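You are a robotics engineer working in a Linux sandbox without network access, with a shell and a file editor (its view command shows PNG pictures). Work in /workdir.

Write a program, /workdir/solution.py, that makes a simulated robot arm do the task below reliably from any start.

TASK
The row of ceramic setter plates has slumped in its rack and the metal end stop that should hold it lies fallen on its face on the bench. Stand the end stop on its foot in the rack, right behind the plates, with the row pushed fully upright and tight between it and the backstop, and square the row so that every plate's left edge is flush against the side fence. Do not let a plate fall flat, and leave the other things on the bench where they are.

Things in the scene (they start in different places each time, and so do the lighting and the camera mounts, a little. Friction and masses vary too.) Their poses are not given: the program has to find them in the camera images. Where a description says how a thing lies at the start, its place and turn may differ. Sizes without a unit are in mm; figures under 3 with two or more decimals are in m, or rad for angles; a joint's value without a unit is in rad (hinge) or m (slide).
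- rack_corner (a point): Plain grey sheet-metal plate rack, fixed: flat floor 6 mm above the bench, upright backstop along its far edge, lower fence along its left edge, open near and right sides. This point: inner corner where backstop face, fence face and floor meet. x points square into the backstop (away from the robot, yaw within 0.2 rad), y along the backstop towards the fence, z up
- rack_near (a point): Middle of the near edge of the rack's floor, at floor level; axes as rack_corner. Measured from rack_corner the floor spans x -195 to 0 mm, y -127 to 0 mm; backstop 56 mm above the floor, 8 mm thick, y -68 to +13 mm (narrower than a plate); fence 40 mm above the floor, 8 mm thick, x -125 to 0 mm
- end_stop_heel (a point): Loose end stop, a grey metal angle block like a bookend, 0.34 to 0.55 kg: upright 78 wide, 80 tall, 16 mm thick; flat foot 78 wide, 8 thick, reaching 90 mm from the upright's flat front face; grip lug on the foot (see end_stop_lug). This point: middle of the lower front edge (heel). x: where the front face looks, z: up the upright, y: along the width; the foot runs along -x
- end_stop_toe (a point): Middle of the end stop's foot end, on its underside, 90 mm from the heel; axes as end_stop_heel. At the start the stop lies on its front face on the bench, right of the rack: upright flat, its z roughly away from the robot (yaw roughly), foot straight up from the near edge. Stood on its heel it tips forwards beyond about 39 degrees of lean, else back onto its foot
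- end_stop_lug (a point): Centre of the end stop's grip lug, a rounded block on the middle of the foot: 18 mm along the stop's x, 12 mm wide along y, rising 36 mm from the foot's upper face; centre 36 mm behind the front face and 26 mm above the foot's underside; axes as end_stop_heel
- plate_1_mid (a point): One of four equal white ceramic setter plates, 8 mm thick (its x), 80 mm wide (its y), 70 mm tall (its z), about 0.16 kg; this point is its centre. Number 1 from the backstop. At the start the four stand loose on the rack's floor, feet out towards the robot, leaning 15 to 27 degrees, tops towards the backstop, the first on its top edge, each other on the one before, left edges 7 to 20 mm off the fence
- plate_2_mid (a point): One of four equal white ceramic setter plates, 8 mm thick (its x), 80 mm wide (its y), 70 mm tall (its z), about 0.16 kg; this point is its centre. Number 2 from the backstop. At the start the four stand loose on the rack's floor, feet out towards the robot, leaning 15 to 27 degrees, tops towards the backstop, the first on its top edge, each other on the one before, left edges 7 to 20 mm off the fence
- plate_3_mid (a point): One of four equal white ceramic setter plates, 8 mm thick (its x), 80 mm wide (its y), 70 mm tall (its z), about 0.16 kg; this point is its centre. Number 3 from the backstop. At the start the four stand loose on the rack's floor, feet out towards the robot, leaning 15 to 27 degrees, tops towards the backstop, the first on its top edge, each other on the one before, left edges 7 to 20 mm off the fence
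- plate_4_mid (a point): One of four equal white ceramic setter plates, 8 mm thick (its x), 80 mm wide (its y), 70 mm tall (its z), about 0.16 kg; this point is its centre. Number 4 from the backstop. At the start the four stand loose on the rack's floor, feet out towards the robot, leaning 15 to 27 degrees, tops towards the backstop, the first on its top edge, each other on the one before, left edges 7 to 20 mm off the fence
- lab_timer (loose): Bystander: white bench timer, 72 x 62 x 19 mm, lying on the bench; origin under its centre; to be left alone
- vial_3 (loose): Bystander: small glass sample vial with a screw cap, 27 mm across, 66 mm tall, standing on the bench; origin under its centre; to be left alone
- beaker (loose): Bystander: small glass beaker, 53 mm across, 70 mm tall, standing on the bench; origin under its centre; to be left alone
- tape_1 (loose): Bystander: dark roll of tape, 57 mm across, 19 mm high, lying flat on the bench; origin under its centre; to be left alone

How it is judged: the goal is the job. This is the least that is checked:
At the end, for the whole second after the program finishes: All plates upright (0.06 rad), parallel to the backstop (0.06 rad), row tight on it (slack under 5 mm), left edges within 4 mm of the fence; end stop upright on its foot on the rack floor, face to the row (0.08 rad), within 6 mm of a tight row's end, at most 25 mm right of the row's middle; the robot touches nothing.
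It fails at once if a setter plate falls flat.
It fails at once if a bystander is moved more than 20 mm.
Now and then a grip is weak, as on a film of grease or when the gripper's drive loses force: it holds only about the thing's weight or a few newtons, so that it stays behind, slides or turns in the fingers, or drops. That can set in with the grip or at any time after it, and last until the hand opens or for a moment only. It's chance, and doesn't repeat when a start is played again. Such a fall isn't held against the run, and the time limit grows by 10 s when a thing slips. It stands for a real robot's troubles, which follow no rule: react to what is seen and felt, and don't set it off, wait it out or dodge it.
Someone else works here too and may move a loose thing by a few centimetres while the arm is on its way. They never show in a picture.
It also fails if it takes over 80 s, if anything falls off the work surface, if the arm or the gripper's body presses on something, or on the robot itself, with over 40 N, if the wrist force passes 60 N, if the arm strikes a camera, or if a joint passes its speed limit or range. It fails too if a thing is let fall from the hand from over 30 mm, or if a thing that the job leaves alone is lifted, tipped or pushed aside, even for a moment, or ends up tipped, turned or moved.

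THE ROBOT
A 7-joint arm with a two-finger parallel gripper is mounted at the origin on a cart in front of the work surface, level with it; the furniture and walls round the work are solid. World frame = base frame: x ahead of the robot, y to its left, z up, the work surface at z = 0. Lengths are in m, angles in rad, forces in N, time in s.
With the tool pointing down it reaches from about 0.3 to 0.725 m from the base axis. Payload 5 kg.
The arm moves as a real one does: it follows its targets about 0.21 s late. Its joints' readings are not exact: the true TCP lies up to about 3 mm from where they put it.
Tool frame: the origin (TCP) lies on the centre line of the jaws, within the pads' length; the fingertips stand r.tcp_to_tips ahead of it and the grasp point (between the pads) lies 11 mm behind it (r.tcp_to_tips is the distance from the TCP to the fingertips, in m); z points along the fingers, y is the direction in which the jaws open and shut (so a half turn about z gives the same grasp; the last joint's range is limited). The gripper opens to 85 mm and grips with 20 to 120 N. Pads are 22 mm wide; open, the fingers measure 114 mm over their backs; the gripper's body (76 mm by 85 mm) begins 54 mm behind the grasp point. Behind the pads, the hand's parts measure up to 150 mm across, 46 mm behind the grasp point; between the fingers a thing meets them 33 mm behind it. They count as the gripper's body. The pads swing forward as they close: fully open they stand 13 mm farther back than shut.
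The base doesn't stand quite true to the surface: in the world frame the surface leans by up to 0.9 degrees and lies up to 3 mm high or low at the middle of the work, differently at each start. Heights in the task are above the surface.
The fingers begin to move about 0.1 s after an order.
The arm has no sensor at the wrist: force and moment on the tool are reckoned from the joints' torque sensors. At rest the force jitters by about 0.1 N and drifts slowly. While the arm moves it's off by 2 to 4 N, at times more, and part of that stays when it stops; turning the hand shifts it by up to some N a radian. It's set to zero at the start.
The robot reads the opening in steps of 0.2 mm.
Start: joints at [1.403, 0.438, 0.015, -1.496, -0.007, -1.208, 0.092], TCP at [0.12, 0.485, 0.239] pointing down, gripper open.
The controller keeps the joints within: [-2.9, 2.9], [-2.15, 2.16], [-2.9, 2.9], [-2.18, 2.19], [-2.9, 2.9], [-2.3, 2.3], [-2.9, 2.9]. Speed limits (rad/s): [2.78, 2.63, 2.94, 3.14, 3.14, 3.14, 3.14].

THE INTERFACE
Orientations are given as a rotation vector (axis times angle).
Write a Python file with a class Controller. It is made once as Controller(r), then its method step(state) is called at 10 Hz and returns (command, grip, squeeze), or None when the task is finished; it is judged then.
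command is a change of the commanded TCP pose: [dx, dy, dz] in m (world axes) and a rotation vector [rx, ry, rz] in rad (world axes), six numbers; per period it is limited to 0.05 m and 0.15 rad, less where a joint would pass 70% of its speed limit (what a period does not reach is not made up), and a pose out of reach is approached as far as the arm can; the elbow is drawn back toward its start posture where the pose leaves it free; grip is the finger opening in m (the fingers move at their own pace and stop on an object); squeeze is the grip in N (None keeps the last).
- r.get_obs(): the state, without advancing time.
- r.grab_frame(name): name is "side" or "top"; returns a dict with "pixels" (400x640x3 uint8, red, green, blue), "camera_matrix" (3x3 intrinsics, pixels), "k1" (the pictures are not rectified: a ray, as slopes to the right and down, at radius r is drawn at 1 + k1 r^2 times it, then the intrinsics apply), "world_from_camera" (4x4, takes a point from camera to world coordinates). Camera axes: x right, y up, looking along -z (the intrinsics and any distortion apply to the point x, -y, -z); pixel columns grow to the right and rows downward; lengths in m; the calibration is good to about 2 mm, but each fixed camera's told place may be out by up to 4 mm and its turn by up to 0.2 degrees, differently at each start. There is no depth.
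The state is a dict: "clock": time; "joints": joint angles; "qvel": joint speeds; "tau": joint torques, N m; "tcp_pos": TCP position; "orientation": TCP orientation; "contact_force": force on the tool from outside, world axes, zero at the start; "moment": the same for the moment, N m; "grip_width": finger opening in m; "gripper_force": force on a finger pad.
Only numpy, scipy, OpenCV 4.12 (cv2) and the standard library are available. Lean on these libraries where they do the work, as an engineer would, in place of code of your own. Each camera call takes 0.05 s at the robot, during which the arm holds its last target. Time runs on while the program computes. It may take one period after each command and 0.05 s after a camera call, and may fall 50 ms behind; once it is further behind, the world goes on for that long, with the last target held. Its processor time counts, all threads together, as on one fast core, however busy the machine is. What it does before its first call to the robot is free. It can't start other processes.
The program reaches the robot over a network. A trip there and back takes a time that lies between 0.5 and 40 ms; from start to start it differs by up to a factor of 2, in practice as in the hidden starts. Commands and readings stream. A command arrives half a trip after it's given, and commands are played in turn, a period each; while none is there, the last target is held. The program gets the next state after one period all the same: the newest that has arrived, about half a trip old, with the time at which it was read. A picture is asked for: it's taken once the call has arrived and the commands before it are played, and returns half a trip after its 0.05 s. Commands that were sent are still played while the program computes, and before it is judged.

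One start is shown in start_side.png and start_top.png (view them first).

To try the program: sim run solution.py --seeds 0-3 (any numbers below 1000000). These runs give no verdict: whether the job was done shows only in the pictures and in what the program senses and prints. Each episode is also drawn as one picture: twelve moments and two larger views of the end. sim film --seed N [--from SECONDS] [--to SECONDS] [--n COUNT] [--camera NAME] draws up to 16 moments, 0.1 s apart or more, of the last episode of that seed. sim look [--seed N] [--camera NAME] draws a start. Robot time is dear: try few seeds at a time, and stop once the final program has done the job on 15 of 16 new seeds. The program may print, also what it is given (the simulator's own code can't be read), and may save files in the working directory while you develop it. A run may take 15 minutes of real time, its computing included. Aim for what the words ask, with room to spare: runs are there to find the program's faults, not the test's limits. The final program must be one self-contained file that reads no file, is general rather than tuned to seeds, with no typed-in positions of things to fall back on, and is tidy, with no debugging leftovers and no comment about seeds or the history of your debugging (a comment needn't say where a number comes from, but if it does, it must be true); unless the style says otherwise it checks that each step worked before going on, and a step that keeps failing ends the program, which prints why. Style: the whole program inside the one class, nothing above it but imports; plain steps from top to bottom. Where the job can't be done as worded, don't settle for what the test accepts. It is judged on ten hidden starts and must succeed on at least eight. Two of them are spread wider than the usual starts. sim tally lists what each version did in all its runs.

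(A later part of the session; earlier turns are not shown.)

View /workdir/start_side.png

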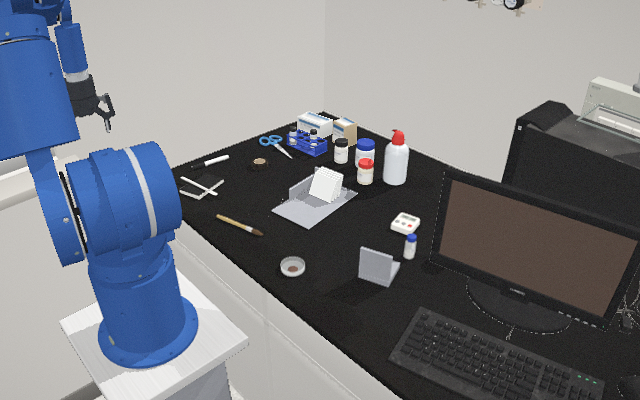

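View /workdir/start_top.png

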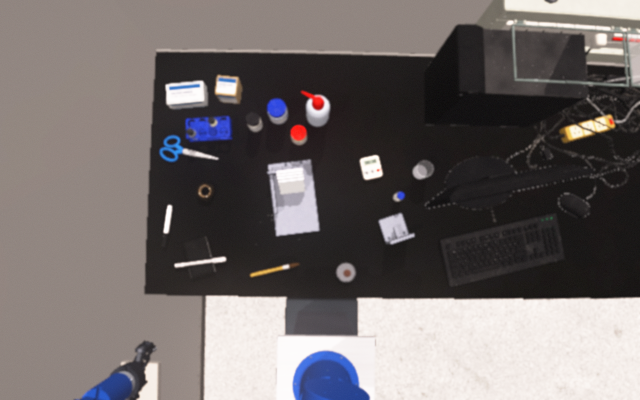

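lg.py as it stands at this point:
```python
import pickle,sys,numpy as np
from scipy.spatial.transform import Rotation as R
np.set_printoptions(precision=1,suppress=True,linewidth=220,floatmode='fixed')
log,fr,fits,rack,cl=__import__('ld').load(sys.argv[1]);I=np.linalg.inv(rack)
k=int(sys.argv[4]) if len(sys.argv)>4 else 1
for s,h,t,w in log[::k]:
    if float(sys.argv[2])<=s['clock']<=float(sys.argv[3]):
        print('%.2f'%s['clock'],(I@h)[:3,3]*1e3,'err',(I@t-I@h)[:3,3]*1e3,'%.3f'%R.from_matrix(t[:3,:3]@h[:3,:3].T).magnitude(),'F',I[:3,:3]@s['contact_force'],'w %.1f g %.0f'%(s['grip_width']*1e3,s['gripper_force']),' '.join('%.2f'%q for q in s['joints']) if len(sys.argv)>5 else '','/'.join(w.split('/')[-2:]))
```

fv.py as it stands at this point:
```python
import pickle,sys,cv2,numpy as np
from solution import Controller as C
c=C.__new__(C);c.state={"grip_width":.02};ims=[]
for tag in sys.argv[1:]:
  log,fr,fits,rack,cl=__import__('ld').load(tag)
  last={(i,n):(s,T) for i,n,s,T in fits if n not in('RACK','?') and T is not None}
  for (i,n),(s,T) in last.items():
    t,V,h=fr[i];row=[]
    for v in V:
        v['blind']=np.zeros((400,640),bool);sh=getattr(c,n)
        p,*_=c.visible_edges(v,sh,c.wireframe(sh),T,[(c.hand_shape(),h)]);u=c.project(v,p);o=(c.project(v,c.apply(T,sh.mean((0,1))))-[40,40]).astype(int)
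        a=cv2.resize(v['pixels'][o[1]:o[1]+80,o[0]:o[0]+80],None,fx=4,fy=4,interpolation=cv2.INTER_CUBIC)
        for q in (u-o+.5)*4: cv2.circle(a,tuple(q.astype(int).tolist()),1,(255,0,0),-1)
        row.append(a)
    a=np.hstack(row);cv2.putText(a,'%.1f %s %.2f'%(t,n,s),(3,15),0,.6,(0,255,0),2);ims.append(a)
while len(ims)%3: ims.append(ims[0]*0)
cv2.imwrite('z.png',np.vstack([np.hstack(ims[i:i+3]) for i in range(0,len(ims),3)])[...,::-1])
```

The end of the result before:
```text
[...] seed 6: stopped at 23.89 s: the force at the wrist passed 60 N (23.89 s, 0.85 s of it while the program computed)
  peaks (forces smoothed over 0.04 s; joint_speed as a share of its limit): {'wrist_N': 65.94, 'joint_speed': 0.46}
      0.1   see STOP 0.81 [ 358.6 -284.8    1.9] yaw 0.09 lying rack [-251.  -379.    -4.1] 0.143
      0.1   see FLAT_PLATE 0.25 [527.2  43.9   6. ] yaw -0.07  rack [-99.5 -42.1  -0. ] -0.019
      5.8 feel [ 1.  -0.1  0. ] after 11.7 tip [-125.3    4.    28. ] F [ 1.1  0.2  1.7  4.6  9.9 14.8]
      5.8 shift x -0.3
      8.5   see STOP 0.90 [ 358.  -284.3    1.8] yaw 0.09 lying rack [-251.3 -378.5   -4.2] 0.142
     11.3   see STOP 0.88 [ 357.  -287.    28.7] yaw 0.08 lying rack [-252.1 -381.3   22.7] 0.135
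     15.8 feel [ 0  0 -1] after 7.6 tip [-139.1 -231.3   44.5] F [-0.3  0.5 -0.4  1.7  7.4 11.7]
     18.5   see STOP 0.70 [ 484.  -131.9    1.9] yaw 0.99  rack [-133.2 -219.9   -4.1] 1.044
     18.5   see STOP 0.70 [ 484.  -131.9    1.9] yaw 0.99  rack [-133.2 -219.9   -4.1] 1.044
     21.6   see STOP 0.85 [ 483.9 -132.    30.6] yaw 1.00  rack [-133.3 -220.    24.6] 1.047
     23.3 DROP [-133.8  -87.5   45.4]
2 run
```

```bash
cd /workdir; ls -t logs | head -4; t=$(ls -t logs | sed -n 3p | sed s/.pkl//); python3 lg.py $t 46.3 50.6; echo; python3 lg.py 0.45672 20.8 27.2 1 q; sim film --seed 15 --from 25.4 --to 26.9 --n 4; python3 fv.py $t
```

View /workdir/z.png

```text
0.48186.pkl
0.45843.pkl
0.46574.pkl
0.45672.pkl
46.33 [-120.4  -49.7   16.4] err [-1.6 -1.3  1.1] 0.018 F [-3.8  1.1 -4.7] w 10.6 g 83  feel/feel
46.43 [-120.4  -49.7   15.9] err [-1.6 -1.3  1.1] 0.018 F [-3.2  0.9 -5.0] w 10.6 g 83  feel/feel
46.53 [-120.4  -49.7   15.4] err [-1.6 -1.3  1.1] 0.018 F [-1.7  0.4 -4.7] w 10.6 g 83  feel/feel
46.63 [-120.2  -49.7   15.1] err [-1.8 -1.3  0.0] 0.019 F [-3.3  0.4  7.8] w 10.6 g 84  feel/feel
46.73 [-119.6  -49.7   15.0] err [-2.4 -1.3  6.1] 0.020 F [-4.5 -0.4 11.6] w 10.6 g 85  set_stop_in_rack/draw_off
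46.83 [-119.2  -49.7   15.1] err [-2.8 -1.3  6.1] 0.021 F [-4.8 -0.2 17.3] w 10.6 g 86  set_stop_in_rack/draw_off
46.93 [-119.3  -49.5   15.5] err [-2.7 -1.5  1.6] 0.021 F [-1.2  0.1 -4.1] w 10.6 g 83  set_stop_in_rack/draw_off
47.03 [-118.9  -49.1   16.9] err [-2.6 -1.9  0.2] 0.023 F [-1.3  1.3 -4.5] w 10.6 g 82  push_row_upright/move
47.13 [-118.7  -49.1   17.3] err [-1.1 -1.9 -0.2] 0.023 F [-1.3  0.9 -5.5] w 10.6 g 82  push_row_upright/move
47.23 [-118.8  -49.2   16.9] err [ 1.8 -1.8  0.2] 0.023 F [-2.1 -0.0 -5.1] w 10.6 g 82  push_row_upright/move
47.33 [-118.6  -49.3   16.7] err [ 5.0 -1.7  0.4] 0.022 F [-1.8  0.3 -4.2] w 10.6 g 82  push_row_upright/move
47.43 [-118.1  -49.8   16.5] err [ 8.7 -1.2  0.6] 0.022 F [-2.3  0.7 -3.7] w 10.6 g 82  push_row_upright/move
47.53 [-116.0  -49.9   16.8] err [11.1 -1.1  0.3] 0.021 F [-2.0  1.2 -3.5] w 10.6 g 83  push_row_upright/move
47.63 [-111.3  -49.5   16.4] err [11.1 -1.5  0.7] 0.022 F [-1.7  0.4 -4.6] w 10.6 g 83  push_row_upright/move
47.73 [-107.5  -49.6   15.2] err [11.9 -1.4  1.9] 0.020 F [-4.7  0.4  6.6] w 10.6 g 84  push_row_upright/move
47.83 [-102.6  -49.6   15.3] err [11.2 -1.4  1.8] 0.020 F [-4.2  2.5  3.5] w 10.6 g 84  push_row_upright/move
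47.93 [-98.2 -49.7  15.2] err [10.3 -1.3  1.9] 0.020 F [-4.3  0.6  8.2] w 10.6 g 84  push_row_upright/move
48.03 [-93.8 -49.7  15.3] err [ 8.6 -1.3  1.8] 0.020 F [-4.1 -0.4  7.6] w 10.6 g 84  push_row_upright/move
48.13 [-89.8 -49.7  15.3] err [ 6.2 -1.3  1.8] 0.020 F [-5.8  0.2  8.8] w 10.6 g 85  push_row_upright/move
48.23 [-86.3 -49.7  15.3] err [-2.5  0.2  7.6] 0.000 F [-7.0  1.1 10.9] w 10.6 g 85  move/guard
48.33 [-83.6 -49.7  15.3] err [-5.1  0.3  7.6] 0.001 F [-6.4  0.4  9.2] w 10.6 g 85  back_out/wait
48.43 [-83.6 -49.8  15.2] err [-5.1  0.4  7.7] 0.003 F [-5.6  3.3 33.4] w 10.6 g 88  back_out/wait
48.53 [-84.4 -49.3  15.3] err [-4.4 -0.1  7.6] 0.007 F [ 1.5 -1.4 14.7] w 10.6 g 85  back_out/wait
48.63 [-86.9 -48.7  15.4] err [-1.8 -0.8  7.5] 0.007 F [ 0.3 -0.2  5.8] w 10.6 g 84  feel/wait
48.73 [-87.7 -48.6  15.5] err [-1.1 -0.8  7.4] 0.007 F [1.1 0.6 3.4] w 10.6 g 84  feel/wait
48.83 [-87.7 -48.7  15.6] err [-1.0 -0.8  6.6] 0.009 F [0.0 1.0 3.6] w 10.6 g 84  feel/feel
48.93 [-88.4 -48.2  16.4] err [-0.4 -1.2  5.1] 0.010 F [-0.6  1.1 -4.0] w 10.6 g 83  feel/feel
49.03 [-88.4 -47.5  17.6] err [-0.4 -2.0  3.2] 0.013 F [-1.2  1.8 -3.5] w 10.6 g 83  feel/feel
49.13 [-87.7 -47.0  18.5] err [-1.1 -2.4  1.6] 0.016 F [-1.2  1.8 -4.4] w 10.6 g 83  feel/feel
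49.23 [-87.4 -47.2  18.5] err [-1.3 -2.2  0.9] 0.017 F [-1.7  0.4 -5.0] w 10.6 g 82  feel/feel
49.33 [-87.3 -47.5  18.3] err [-1.5 -1.9  0.4] 0.018 F [-1.9  0.6 -4.2] w 10.6 g 82  feel/feel
49.43 [-87.0 -47.7  18.2] err [-1.7 -1.7 -0.2] 0.019 F [-2.7  0.6 -4.1] w 10.6 g 82  feel/feel
49.53 [-86.7 -47.9  18.2] err [-2.0 -1.5 -0.9] 0.020 F [-2.3  1.4 -4.0] w 10.6 g 82  feel/feel
49.63 [-86.5 -48.1  18.1] err [-2.3 -1.4 -1.5] 0.021 F [-2.3  1.6 -4.7] w 10.6 g 82  feel/feel
49.73 [-86.2 -48.2  18.0] err [-2.5 -1.2 -2.1] 0.023 F [-2.5  1.5 -4.4] w 10.6 g 82  feel/feel
49.83 [-85.9 -48.4  18.0] err [-2.8 -1.0 -2.8] 0.024 F [-2.5  1.0 -3.8] w 10.6 g 82  feel/feel
49.93 [-85.6 -48.8  17.9] err [-3.2 -0.6 -3.4] 0.025 F [-1.9  1.0 -3.7] w 10.6 g 83  feel/feel
50.03 [-85.6 -48.6  16.3] err [-3.1 -0.8 -2.5] 0.024 F [-1.4 -0.6  7.5] w 10.6 g 84  feel/feel
50.13 [-85.1 -48.6  15.3] err [-3.6 -0.9  0.0] 0.024 F [-8.4  2.4 41.1] w 10.6 g 89  feel/feel
50.23 [-85.1 -48.6  15.2] err [-3.7 -0.8  0.0] 0.024 F [-12.7   4.6  51.6] w 10.6 g 91  set_jaws/wait
50.33 [-85.0 -48.6  15.2] err [-3.8 -0.8  0.0] 0.024 F [-11.2   2.8  49.8] w 10.6 g 90  set_jaws/wait
50.43 [-85.7 -48.3  14.3] err [-3.1 -1.1  0.9] 0.023 F [-2.5  0.5  0.1] w 22.6 g 0  set_jaws/wait
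50.53 [-86.3 -48.1  13.7] err [-2.4 -1.4  1.6] 0.021 F [-2.5  0.4  0.5] w 37.6 g 0  set_jaws/wait

20.86 [-180.9  -76.4   -6.8] err [-0.4 -0.4 -2.1] 0.002 F [ 0.4 -3.1  0.4] w 85.0 g 0 0.05 1.30 0.49 -0.66 -0.14 -1.85 0.55 grip_flat_plate/settle
20.96 [-180.9  -76.4   -7.5] err [-0.5 -0.4 -1.4] 0.002 F [-1.3 -3.8  0.5] w 85.0 g 0 0.05 1.30 0.49 -0.66 -0.14 -1.85 0.55 grip_flat_plate/settle
21.06 [-180.9  -76.4   -8.0] err [-0.4 -0.4 -0.9] 0.002 F [-0.9 -3.0 -0.2] w 85.0 g 0 0.05 1.30 0.49 -0.66 -0.14 -1.85 0.55 grip_flat_plate/grasp
21.16 [-180.8  -76.4   -8.2] err [-0.5 -0.4 -0.7] 0.002 F [-0.9 -3.1 -0.2] w 85.0 g 0 0.05 1.30 0.49 -0.66 -0.14 -1.85 0.55 set_jaws/wait
21.26 [-181.0  -76.4   -8.2] err [-0.3 -0.4 -0.8] 0.002 F [ 5.0 -2.8 27.0] w 78.9 g 26 0.05 1.30 0.49 -0.66 -0.14 -1.85 0.55 set_jaws/wait
21.36 [-181.0  -76.4   -8.1] err [-0.3 -0.4 -0.8] 0.002 F [ 2.5 -4.0 24.6] w 78.9 g 26 0.05 1.30 0.49 -0.66 -0.14 -1.85 0.55 set_jaws/wait
21.46 [-180.9  -76.4   -8.1] err [-0.4 -0.4  2.7] 0.002 F [ 1.8 -5.5 24.0] w 78.9 g 26 0.04 1.30 0.49 -0.66 -0.14 -1.85 0.55 lift/move
21.56 [-180.9  -76.4   -8.1] err [-0.4 -0.4  9.7] 0.002 F [-0.1 -4.8 24.6] w 78.9 g 26 0.04 1.30 0.49 -0.66 -0.14 -1.85 0.55 lift/move
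21.66 [-181.2  -76.4   -8.2] err [-0.2 -0.4 13.2] 0.001 F [ 6.3 -2.2 30.8] w 78.9 g 27 0.04 1.30 0.49 -0.66 -0.14 -1.85 0.55 lift/move
21.76 [-181.5  -76.5   -8.1] err [ 0.9 -0.2 13.3] 0.006 F [ 2.5 -0.7 19.0] w 78.9 g 26 0.04 1.30 0.49 -0.67 -0.14 -1.85 0.55 lean_plate_on_row/move
21.86 [-181.6  -76.8   -6.1] err [ 3.2  0.4 11.8] 0.024 F [-0.7 -0.5 -1.3] w 75.4 g 94 0.04 1.30 0.49 -0.67 -0.14 -1.85 0.55 lean_plate_on_row/move
21.96 [-181.8  -77.0   -3.5] err [6.9 1.0 9.9] 0.052 F [-0.1 -1.5 -1.6] w 75.4 g 94 0.04 1.29 0.49 -0.67 -0.14 -1.85 0.55 lean_plate_on_row/move
22.06 [-183.0  -75.4    1.3] err [12.9  0.1  6.2] 0.092 F [-1.6 -2.5 -0.4] w 75.4 g 94 0.04 1.28 0.49 -0.69 -0.14 -1.85 0.55 lean_plate_on_row/move
22.16 [-179.5  -73.6    3.4] err [15.4 -0.9  5.3] 0.122 F [-0.2 -2.2 -0.2] w 75.4 g 94 0.04 1.26 0.49 -0.71 -0.13 -1.82 0.55 lean_plate_on_row/move
22.26 [-174.6  -75.7    5.1] err [17.4  2.1  5.1] 0.151 F [ 0.3 -1.4 -1.2] w 75.4 g 94 0.04 1.23 0.47 -0.75 -0.13 -1.78 0.55 lean_plate_on_row/move
22.36 [-169.1  -76.6    6.0] err [19.7  4.2  5.9] 0.180 F [ 0.9 -1.6 -1.0] w 75.4 g 94 0.05 1.20 0.44 -0.79 -0.12 -1.73 0.55 lean_plate_on_row/move
22.46 [-163.4  -75.8    7.0] err [22.4  4.5  6.7] 0.206 F [-2.0 -1.6 -0.0] w 75.4 g 94 0.05 1.17 0.41 -0.85 -0.11 -1.66 0.54 lean_plate_on_row/move
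22.56 [-156.7  -74.6    8.3] err [24.5  4.5  7.3] 0.227 F [-0.8 -1.7 -1.1] w 75.4 g 94 0.06 1.12 0.38 -0.91 -0.11 -1.58 0.54 lean_plate_on_row/move
22.66 [-149.0  -73.4   10.0] err [25.8  4.7  7.5] 0.244 F [-0.6 -2.1 -1.0] w 75.4 g 94 0.08 1.08 0.35 -0.98 -0.10 -1.49 0.54 lean_plate_on_row/move
22.76 [-140.7  -72.3   11.7] err [26.5  4.9  7.6] 0.255 F [-0.3 -0.6 -0.2] w 75.4 g 94 0.10 1.03 0.31 -1.06 -0.10 -1.39 0.54 lean_plate_on_row/move
22.86 [-132.0  -71.1   13.6] err [26.6  5.0  7.4] 0.262 F [-0.5 -2.0 -0.4] w 75.4 g 94 0.12 0.98 0.27 -1.13 -0.10 -1.29 0.54 lean_plate_on_row/move
22.96 [-123.7  -69.1   15.4] err [26.8  4.3  7.2] 0.264 F [-0.4 -1.0 -0.0] w 75.4 g 94 0.15 0.94 0.23 -1.21 -0.10 -1.17 0.55 lean_plate_on_row/move
23.06 [-115.5  -66.9   17.2] err [26.6  3.5  6.9] 0.262 F [-1.5 -1.0 -0.3] w 75.4 g 94 0.19 0.90 0.19 -1.29 -0.10 -1.06 0.57 lean_plate_on_row/move
23.16 [-106.5  -66.1   18.9] err [25.1  3.8  6.4] 0.252 F [ 0.0 -1.4 -1.1] w 75.4 g 94 0.23 0.86 0.14 -1.36 -0.11 -0.94 0.59 lean_plate_on_row/move
23.26 [-98.0 -65.2  20.4] err [23.2  4.0  5.8] 0.238 F [-0.7 -1.2 -0.2] w 75.4 g 94 0.28 0.84 0.09 -1.43 -0.13 -0.82 0.62 lean_plate_on_row/move
23.36 [-90.0 -64.4  21.8] err [21.1  4.1  5.2] 0.219 F [ 0.0 -2.3 -1.6] w 75.4 g 94 0.33 0.82 0.03 -1.49 -0.14 -0.71 0.65 lean_plate_on_row/move
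23.46 [-82.8 -63.5  23.0] err [18.8  4.0  4.6] 0.196 F [ 0.2 -1.6 -0.6] w 75.4 g 94 0.38 0.82 -0.03 -1.55 -0.16 -0.60 0.69 lean_plate_on_row/move
23.56 [-75.5 -62.1  26.5] err [15.4  3.2  1.6] 0.167 F [ 0.4 -1.1  0.7] w 75.4 g 94 0.44 0.82 -0.09 -1.59 -0.18 -0.50 0.73 lean_plate_on_row/move
23.66 [-68.5 -60.2  30.9] err [11.3  1.8 -2.5] 0.132 F [ 0.1 -0.7  0.3] w 75.4 g 94 0.50 0.83 -0.16 -1.63 -0.19 -0.40 0.77 lean_plate_on_row/move
23.76 [-63.8 -59.4  32.1] err [ 8.3  1.3 -3.5] 0.100 F [ 0.2 -1.7 -1.3] w 75.4 g 94 0.56 0.84 -0.22 -1.66 -0.19 -0.32 0.80 lean_plate_on_row/move
23.86 [-60.4 -59.3  31.8] err [ 5.4  1.3 -3.2] 0.065 F [-0.6 -2.2  0.6] w 75.4 g 94 0.60 0.87 -0.28 -1.68 -0.19 -0.26 0.83 lean_plate_on_row/move
23.96 [-57.7 -59.0  31.8] err [ 2.7  1.0 -3.2] 0.035 F [-0.8 -2.1 -0.3] w 75.4 g 94 0.64 0.89 -0.32 -1.69 -0.19 -0.22 0.84 lean_plate_on_row/settle
24.06 [-56.1 -58.6  31.9] err [ 1.1  0.6 -3.2] 0.016 F [ 0.3 -1.3 -0.1] w 75.4 g 94 0.66 0.90 -0.34 -1.69 -0.18 -0.19 0.85 lean_plate_on_row/settle
24.16 [-55.1 -57.9  31.4] err [ 0.1 -0.1 -2.7] 0.007 F [-1.0 -0.7  1.3] w 75.4 g 94 0.67 0.91 -0.36 -1.70 -0.17 -0.17 0.85 lean_plate_on_row/settle
24.26 [-55.1 -57.8  30.1] err [ 1.4 -0.2 -2.0] 0.007 F [-0.5 -0.5  0.2] w 75.4 g 94 0.68 0.92 -0.36 -1.70 -0.16 -0.16 0.85 lean_plate_on_row/move
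24.36 [-55.4 -58.3  29.2] err [ 5.3  0.3 -2.3] 0.005 F [-2.3 -0.6  1.0] w 75.4 g 94 0.68 0.92 -0.37 -1.70 -0.15 -0.16 0.85 lean_plate_on_row/move
24.46 [-55.8 -59.4  28.3] err [10.0  1.4 -3.0] 0.004 F [-0.7 -2.3  1.8] w 75.4 g 94 0.68 0.92 -0.37 -1.70 -0.14 -0.16 0.84 lean_plate_on_row/move
24.56 [-55.2 -59.0  27.3] err [12.9  1.0 -3.2] 0.003 F [-1.0 -1.8 -0.4] w 75.4 g 94 0.68 0.93 -0.37 -1.69 -0.14 -0.16 0.83 lean_plate_on_row/move
24.66 [-50.7 -55.6  27.9] err [ 9.7 -2.4 -4.3] 0.006 F [-0.2 -1.4  1.2] w 75.4 g 94 0.68 0.93 -0.37 -1.68 -0.14 -0.16 0.83 lean_plate_on_row/move
24.76 [-44.6 -55.7  28.3] err [ 3.7 -2.3 -4.7] 0.010 F [ 0.4 -0.5  1.3] w 75.4 g 94 0.68 0.94 -0.37 -1.67 -0.13 -0.16 0.82 feel/wait
24.86 [-41.2 -59.5  27.3] err [ 0.2  1.5 -3.7] 0.008 F [ 0.8 -1.7 -0.2] w 75.4 g 94 0.67 0.94 -0.37 -1.66 -0.13 -0.17 0.81 feel/wait
24.96 [-40.2 -60.3  25.7] err [-0.7  2.3 -2.9] 0.006 F [ 1.6 -2.8  1.2] w 75.4 g 94 0.66 0.94 -0.37 -1.65 -0.12 -0.17 0.81 feel/feel
25.06 [-40.6 -58.7  24.7] err [-0.4  0.7 -2.7] 0.003 F [ 0.1 -0.9  0.3] w 75.4 g 94 0.66 0.95 -0.37 -1.65 -0.12 -0.17 0.80 feel/feel
25.16 [-40.6 -58.1  24.3] err [-0.4  0.1 -3.1] 0.003 F [ 0.6 -1.0  0.1] w 75.4 g 94 0.66 0.95 -0.37 -1.65 -0.11 -0.17 0.80 feel/feel
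25.26 [-40.7 -57.8  23.5] err [-0.3 -0.2 -3.1] 0.002 F [ 1.1 -0.2  0.0] w 75.4 g 94 0.66 0.95 -0.37 -1.65 -0.11 -0.17 0.79 feel/feel
25.36 [-41.0 -57.9  22.2] err [ 0.0 -0.1 -2.6] 0.001 F [-0.9 -2.0 -0.1] w 75.4 g 94 0.66 0.95 -0.37 -1.65 -0.10 -0.17 0.79 feel/feel
25.46 [-41.4 -57.9  20.9] err [ 0.4 -0.1 -2.1] 0.002 F [ 1.1 -2.2  0.4] w 75.4 g 94 0.66 0.95 -0.37 -1.65 -0.10 -0.17 0.79 feel/feel
25.56 [-41.7 -58.0  19.6] err [ 0.7 -0.0 -1.6] 0.003 F [ 0.8 -2.2  1.2] w 75.4 g 94 0.66 0.95 -0.37 -1.64 -0.10 -0.17 0.78 feel/feel
25.66 [-42.0 -58.0  18.5] err [ 1.0  0.0 -1.3] 0.004 F [-0.4 -1.9  2.6] w 75.4 g 94 0.66 0.96 -0.37 -1.64 -0.09 -0.17 0.78 feel/feel
25.76 [-41.9 -57.6  17.9] err [ 0.9 -0.4  0.0] 0.004 F [ 0.3 -1.9  8.4] w 75.4 g 95 0.66 0.96 -0.37 -1.64 -0.09 -0.17 0.78 feel/feel
25.86 [-41.7 -57.6  17.7] err [ 0.8 -0.4  0.2] 0.003 F [ 0.5 -0.9 10.1] w 75.4 g 95 0.66 0.96 -0.37 -1.64 -0.08 -0.17 0.77 set_jaws/wait
25.96 [-41.6 -57.6  17.7] err [ 0.6 -0.4  0.2] 0.003 F [ 0.2 -1.8 11.3] w 75.4 g 95 0.66 0.96 -0.37 -1.64 -0.08 -0.17 0.77 set_jaws/wait
26.06 [-42.1 -57.5  17.1] err [ 1.1 -0.5  0.8] 0.003 F [ 0.0 -0.7  2.0] w 84.6 g 0 0.67 0.96 -0.37 -1.64 -0.07 -0.17 0.76 set_jaws/wait
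26.16 [-42.5 -57.4  16.8] err [ 0.2 -0.6  3.5] 0.004 F [ 0.3 -0.6  1.3] w 85.0 g 0 0.67 0.96 -0.37 -1.64 -0.07 -0.17 0.76 lean_plate_on_row/move
26.26 [-42.3 -58.3  17.3] err [-3.6  0.3  9.4] 0.003 F [-0.3 -0.3  2.1] w 85.0 g 0 0.67 0.96 -0.37 -1.64 -0.07 -0.17 0.76 lean_plate_on_row/move
26.36 [-42.2 -58.6  17.9] err [-8.5  0.6 17.5] 0.003 F [ 0.4 -0.6  1.6] w 85.0 g 0 0.67 0.96 -0.37 -1.64 -0.06 -0.17 0.76 lean_plate_on_row/move
26.46 [-42.6 -57.5  19.0] err [-12.9  -0.5  25.2] 0.003 F [ 0.4 -2.6  2.3] w 85.0 g 0 0.67 0.96 -0.38 -1.64 -0.06 -0.17 0.75 lean_plate_on_row/move
26.56 [-43.8 -55.1  25.1] err [-15.2  -2.9  25.5] 0.006 F [ 0.4 -1.6  2.7] w 85.0 g 0 0.68 0.95 -0.38 -1.64 -0.06 -0.18 0.75 lean_plate_on_row/move
26.66 [-49.3 -56.2  34.2] err [-11.1  -1.8  18.7] 0.004 F [ 1.3 -2.6  2.3] w 85.0 g 0 0.69 0.93 -0.39 -1.66 -0.05 -0.19 0.75 lean_plate_on_row/move
26.76 [-53.5 -56.2  44.5] err [-8.8 -2.9 12.3] 0.030 F [ 1.2 -2.1  3.3] w 85.0 g 0 0.70 0.91 -0.39 -1.67 -0.05 -0.20 0.75 lean_plate_on_row/move
26.86 [-56.6 -55.9  51.4] err [-11.3  -6.3  16.5] 0.100 F [-0.3 -1.2  1.8] w 85.0 g 0 0.71 0.89 -0.40 -1.67 -0.05 -0.21 0.74 lean_plate_on_row/move
26.96 [-60.5 -60.2  54.6] err [-15.2  -6.4  29.2] 0.190 F [ 1.8 -1.6  2.7] w 85.0 g 0 0.71 0.88 -0.40 -1.67 -0.05 -0.24 0.73 lean_plate_on_row/move
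27.06 [-69.5 -67.9  55.7] err [-15.1  -3.6  45.8] 0.258 F [-1.5 -1.6  1.7] w 85.0 g 0 0.68 0.85 -0.37 -1.67 -0.05 -0.31 0.71 lean_plate_on_row/move
27.16 [-76.9 -69.2  62.8] err [-15.6  -6.7  54.7] 0.289 F [-0.5 -2.3  0.1] w 85.0 g 0 0.61 0.81 -0.30 -1.62 -0.05 -0.43 0.67 lean_plate_on_row/move
picture: /workdir/pics/part_1_15.png
```

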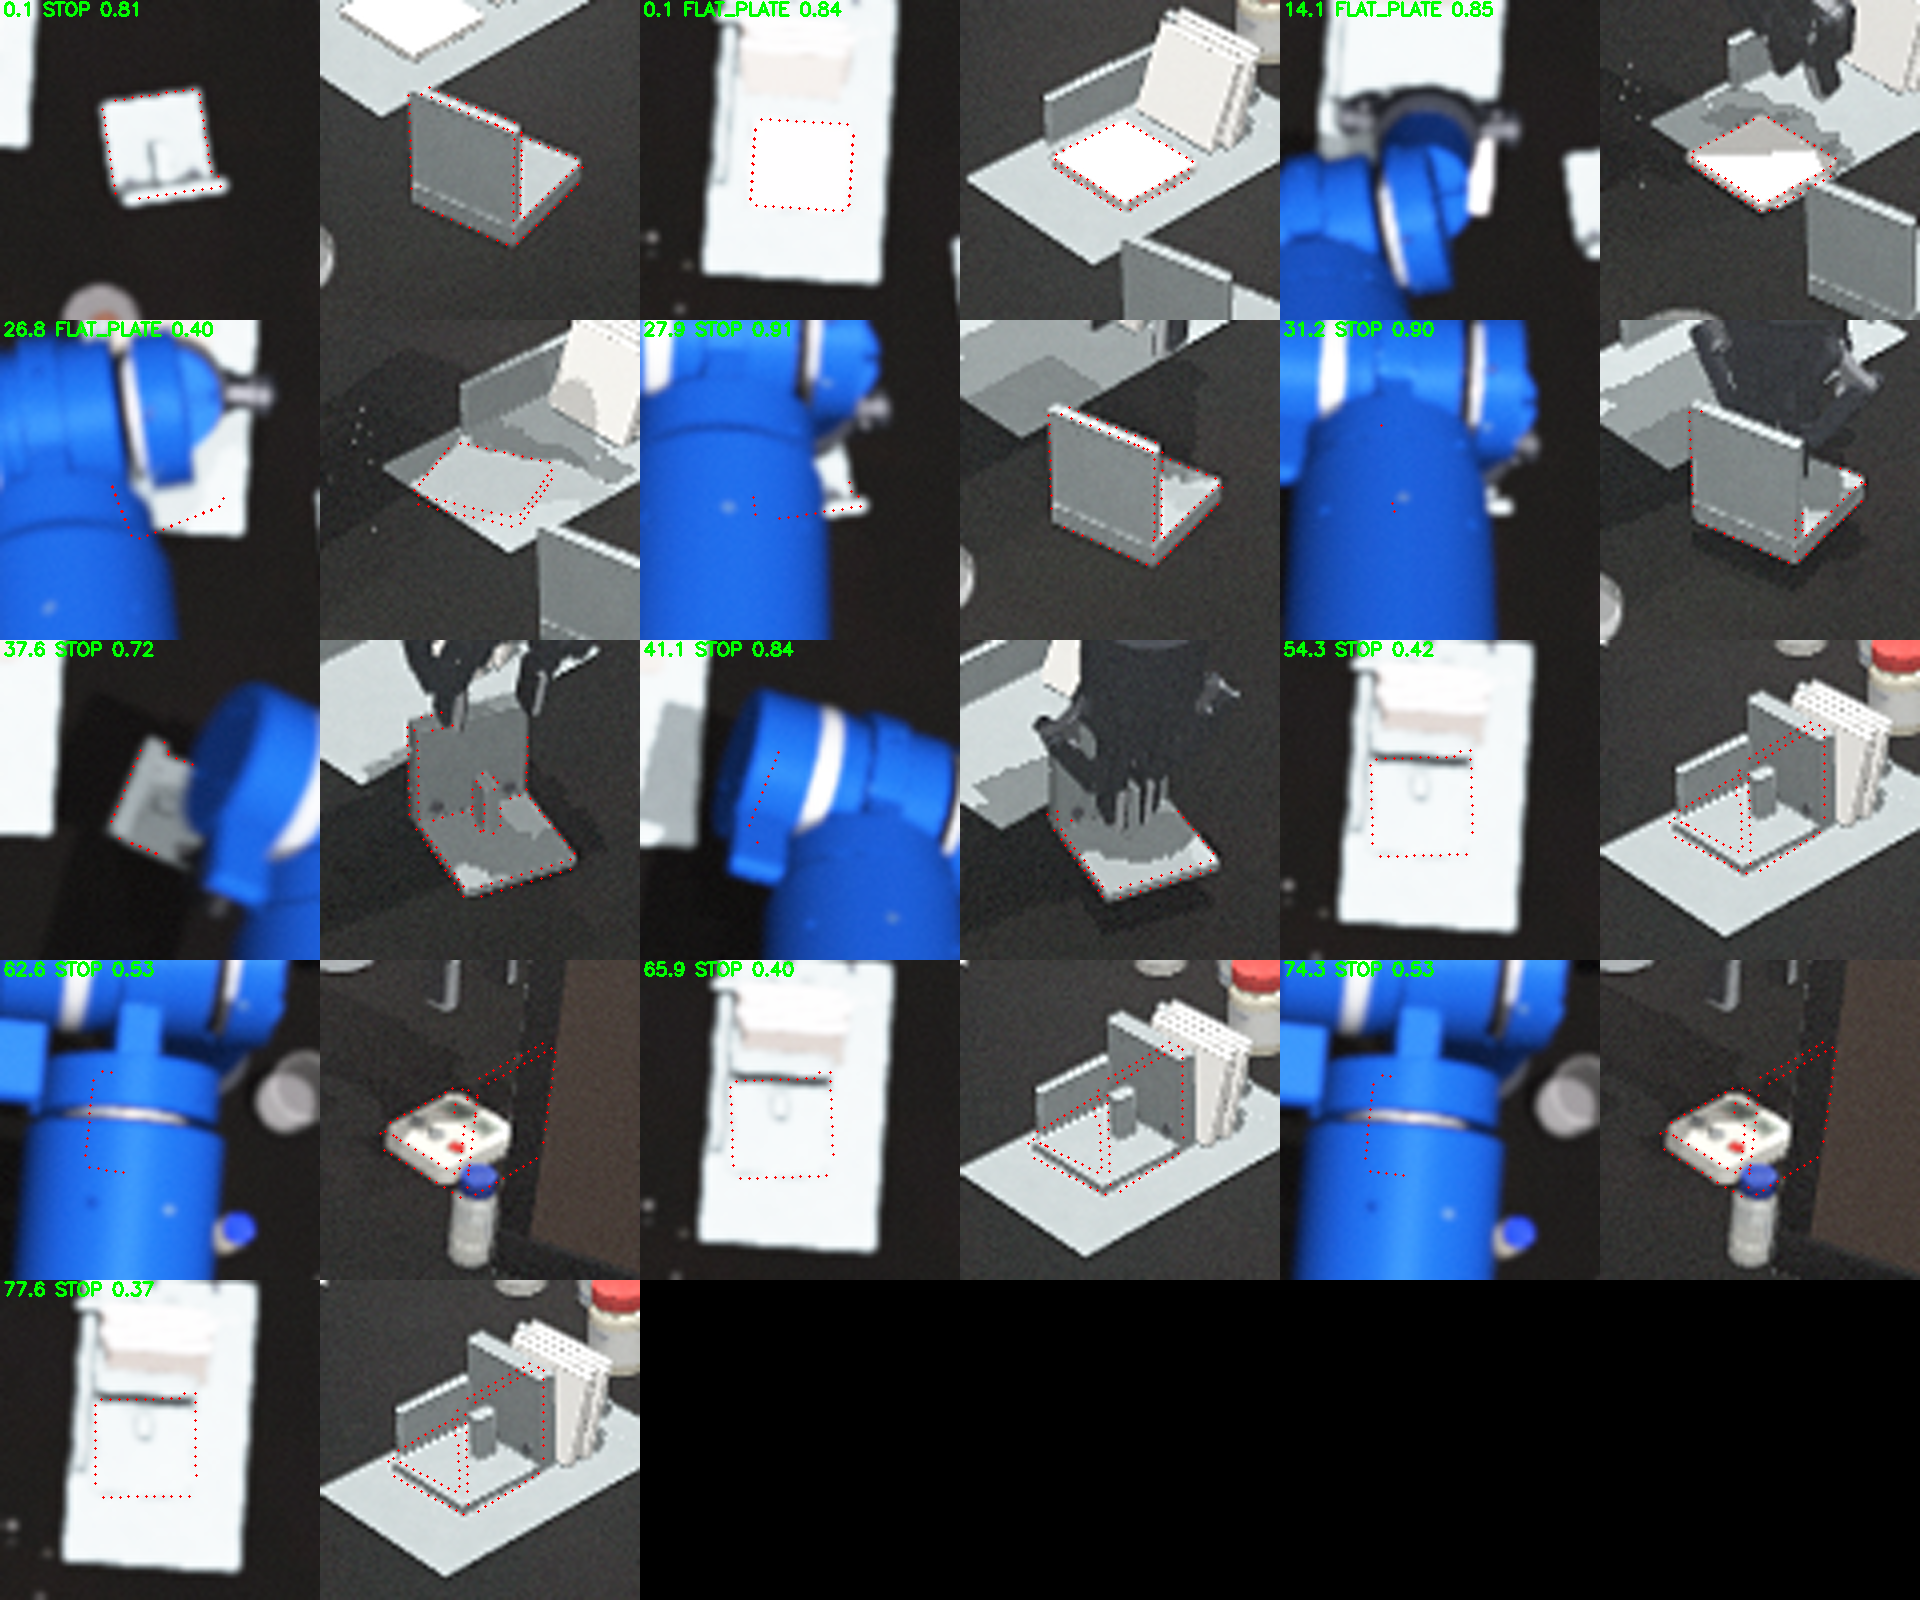

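```bash
cd /workdir; sim film --seed 15 --from 26.0 --to 27.5 --n 16; python3 - <<'E'
import cv2,numpy as np
a=cv2.imread('pics/part_2_15.png');print(a.shape)
h,w=a.shape[0]//4,a.shape[1]//4
T=[cv2.resize(a[i*h+int(h*.3):i*h+int(h*.65),j*w+int(w*.36):j*w+int(w*.64)],(400,375),interpolation=cv2.INTER_CUBIC) for i in range(4) for j in range(4)]
cv2.imwrite('z.png',np.clip(np.vstack([np.hstack(T[i:i+4]) for i in range(0,16,4)])*1.6,0,255).astype('u1'))
E
python3 lg.py 0.46574 19 31 3 q
```

View /workdir/z.png

```text
picture: /workdir/pics/part_2_15.png
(900, 1200, 3)
19.25 [-179.4  -77.9    7.4] err [ 0.1 -1.0 -3.4] 0.002 F [-0.4  1.3  0.8] w 85.0 g 0 -0.01 1.29 0.42 -0.65 -0.23 -1.87 0.31 feel/feel
19.55 [-179.8  -79.2    5.8] err [ 0.5  0.4 -3.9] 0.002 F [-0.5  0.9 -0.6] w 85.0 g 0 -0.01 1.29 0.42 -0.65 -0.23 -1.87 0.31 feel/feel
19.85 [-178.8  -78.6    3.0] err [-0.6 -0.2 -3.1] 0.002 F [-0.7 -0.3  0.7] w 85.0 g 0 -0.01 1.29 0.42 -0.65 -0.23 -1.87 0.31 feel/feel
20.15 [-179.3  -78.6    0.5] err [-0.0 -0.3 -2.7] 0.001 F [-0.9  2.5  0.4] w 85.0 g 0 -0.01 1.29 0.42 -0.65 -0.24 -1.86 0.31 feel/feel
20.45 [-179.3  -78.5   -1.5] err [-0.0 -0.3 -0.8] 0.001 F [-2.2 -0.4  1.7] w 85.0 g 0 -0.02 1.30 0.42 -0.65 -0.24 -1.86 0.31 grip_flat_plate/grasp
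20.75 [-179.2  -78.6   -1.6] err [-0.1 -0.3 -0.7] 0.001 F [-2.2  0.1 24.3] w 78.7 g 26 -0.02 1.30 0.42 -0.65 -0.24 -1.86 0.31 set_jaws/wait
21.05 [-179.2  -78.5   -1.5] err [-0.1 -0.3 13.3] 0.001 F [-4.4 -0.2 25.9] w 78.7 g 26 -0.02 1.30 0.43 -0.65 -0.24 -1.86 0.31 lift/move
21.35 [-179.6  -79.0    3.0] err [ 6.7  1.1 10.1] 0.053 F [ 0.0 -0.1 -3.1] w 75.1 g 94 -0.02 1.29 0.43 -0.66 -0.24 -1.86 0.31 lean_plate_on_row/move
21.65 [-173.1  -75.5   11.2] err [17.8  0.3  5.8] 0.151 F [-1.0  1.6  0.1] w 75.1 g 94 -0.02 1.23 0.40 -0.74 -0.21 -1.78 0.31 lean_plate_on_row/move
21.95 [-155.2  -76.2   14.5] err [24.7  4.8  7.9] 0.227 F [-1.1  1.2 -1.1] w 75.1 g 94 -0.01 1.11 0.32 -0.93 -0.17 -1.56 0.31 lean_plate_on_row/move
22.25 [-130.7  -72.1   20.0] err [26.7  5.1  8.0] 0.262 F [-2.7 -0.2 -2.6] w 75.1 g 94 0.03 0.96 0.22 -1.17 -0.14 -1.24 0.31 lean_plate_on_row/move
22.55 [-104.2  -67.9   25.8] err [23.9  5.1  6.6] 0.250 F [-2.7  0.5 -1.6] w 75.1 g 94 0.11 0.84 0.11 -1.42 -0.12 -0.86 0.33 lean_plate_on_row/move
22.85 [-81.3 -63.6  30.1] err [18.3  3.9  4.9] 0.195 F [-1.5  0.9 -2.1] w 75.1 g 94 0.23 0.79 -0.03 -1.62 -0.12 -0.48 0.39 lean_plate_on_row/move
23.15 [-62.4 -59.4  39.5] err [ 7.7  1.3 -3.5] 0.097 F [-1.7  0.5 -2.6] w 75.1 g 94 0.36 0.80 -0.17 -1.74 -0.10 -0.18 0.43 lean_plate_on_row/move
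23.45 [-55.6 -57.9  39.0] err [ 1.5 -0.1 -2.9] 0.017 F [-2.0  0.8 -2.9] w 75.1 g 94 0.43 0.84 -0.26 -1.78 -0.05 -0.02 0.44 lean_plate_on_row/settle
23.75 [-54.7 -58.2  36.7] err [ 5.4  0.2 -2.5] 0.003 F [-3.1 -1.0 -2.7] w 75.1 g 94 0.45 0.85 -0.27 -1.79 -0.01 -0.00 0.41 lean_plate_on_row/move
24.05 [-48.1 -55.6  36.1] err [ 8.0 -2.4 -5.1] 0.008 F [-2.0 -0.6 -4.4] w 75.1 g 94 0.45 0.86 -0.27 -1.77 0.01 -0.00 0.38 lean_plate_on_row/move
24.35 [-40.3 -60.6  32.7] err [ 0.2  2.6 -2.5] 0.006 F [-3.5  0.6 -3.6] w 75.1 g 94 0.43 0.88 -0.27 -1.74 0.03 -0.02 0.36 feel/feel
24.65 [-39.8 -57.8  31.3] err [-0.3 -0.2 -3.5] 0.002 F [-3.2  0.5 -2.4] w 75.1 g 94 0.43 0.88 -0.27 -1.73 0.05 -0.02 0.34 feel/feel
24.95 [-40.2 -57.9  28.4] err [ 0.1 -0.1 -3.0] 0.001 F [-2.1 -0.5  0.9] w 75.1 g 94 0.43 0.88 -0.27 -1.73 0.07 -0.02 0.32 feel/feel
25.25 [-39.3 -58.0  27.7] err [-0.9 -0.0  0.3] 0.002 F [-2.4  1.0  6.0] w 75.1 g 95 0.43 0.89 -0.27 -1.72 0.08 -0.02 0.31 set_jaws/wait
25.55 [-40.8 -58.3  26.7] err [-4.6  0.3  9.8] 0.002 F [-1.5  1.2 -0.7] w 85.0 g 0 0.43 0.89 -0.27 -1.72 0.10 -0.03 0.29 lean_plate_on_row/move
25.85 [-44.6 -55.2  34.2] err [-15.3  -2.8  25.5] 0.005 F [-1.6  1.0  0.1] w 85.0 g 0 0.44 0.87 -0.27 -1.73 0.11 -0.04 0.28 lean_plate_on_row/move
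26.15 [-57.3 -56.7  60.4] err [-11.2  -5.4  16.3] 0.109 F [-2.2  1.5  0.9] w 85.0 g 0 0.47 0.81 -0.29 -1.77 0.12 -0.06 0.27 lean_plate_on_row/move
26.45 [-78.3 -64.9  71.5] err [-14.4 -11.0  53.8] 0.315 F [-2.0  1.3 -0.9] w 85.0 g 0 0.41 0.75 -0.25 -1.69 0.09 -0.32 0.26 lean_plate_on_row/move
26.75 [-89.5 -70.7 120.0] err [-12.5 -13.0  19.3] 0.155 F [-1.1 -0.3  0.8] w 85.0 g 0 0.24 0.72 -0.10 -1.39 0.04 -0.89 0.22 hover_over_stop/move
27.17 [-102.0  -83.8  138.7] err [-26.4 -48.8  -8.3] 0.093 F [-3.4  0.8  1.2] w 59.7 g 0 0.16 0.74 -0.03 -1.25 0.01 -1.13 0.20 hover_over_stop/move
27.47 [-127.9 -130.6  124.2] err [-37.5 -70.2  -6.2] 0.118 F [-0.3  1.1  0.2] w 45.0 g 0 0.08 0.73 -0.01 -1.32 0.00 -1.13 0.07 hover_over_stop/move
27.77 [-163.4 -196.1  114.3] err [-18.9 -36.2  -2.0] 0.067 F [-1.5 -0.9 -0.5] w 45.0 g 0 -0.03 0.71 -0.00 -1.40 -0.01 -1.13 -0.11 hover_over_stop/move
28.18 [-181.1 -229.2  109.2] err [-2.5 -3.4 -6.0] 0.017 F [-1.8  0.7 -0.4] w 45.0 g 0 -0.09 0.70 0.00 -1.44 -0.03 -1.13 -0.21 grip_stop/move
28.48 [-180.0 -230.6  103.1] err [ -8.8  -3.1 -37.9] 0.027 F [-1.2  0.2  0.7] w 45.0 g 0 -0.09 0.70 0.01 -1.46 -0.04 -1.10 -0.21 grip_stop/move
28.78 [-186.6 -231.2   63.7] err [ -7.5  -3.7 -36.5] 0.020 F [-1.5 -0.4 -1.2] w 45.0 g 0 -0.10 0.75 0.01 -1.50 -0.04 -1.01 -0.21 grip_stop/move
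29.08 [-192.0 -231.6   27.1] err [-3.2 -3.6 -8.9] 0.019 F [-2.6 -0.3 -0.1] w 45.0 g 0 -0.10 0.80 0.01 -1.54 -0.04 -0.92 -0.21 grip_stop/settle
29.38 [-193.1 -232.6   16.4] err [-2.1 -2.5  1.8] 0.019 F [-3.0  0.5  1.5] w 45.0 g 0 -0.10 0.81 0.01 -1.55 -0.04 -0.90 -0.21 grip_stop/settle
29.68 [-193.3 -233.7   16.1] err [-2.0 -1.5  2.1] 0.020 F [-1.0  1.2  1.3] w 45.0 g 0 -0.10 0.81 0.01 -1.55 -0.04 -0.89 -0.21 grip_stop/settle
29.98 [-193.6 -234.6   16.0] err [-1.6 -0.5  5.2] 0.019 F [-1.3  0.1  1.0] w 45.0 g 0 -0.10 0.81 0.01 -1.55 -0.05 -0.89 -0.21 set_jaws/wait
30.28 [-193.6 -235.4   16.1] err [-1.7  0.3  5.1] 0.019 F [ 1.1  3.1 12.7] w 11.4 g 29 -0.10 0.81 0.01 -1.55 -0.05 -0.89 -0.21 set_jaws/wait
30.58 [-194.0 -235.8   16.1] err [-1.2  0.7 25.5] 0.018 F [-0.2  1.0 -3.1] w 11.4 g 27 -0.10 0.81 0.01 -1.55 -0.05 -0.90 -0.20 lift/move
30.88 [-196.8 -234.0   34.7] err [ 1.5 -1.2 10.5] 0.013 F [-2.2  1.1 -4.3] w 10.1 g 83 -0.10 0.78 0.01 -1.55 -0.05 -0.94 -0.20 check_hold/wait
```

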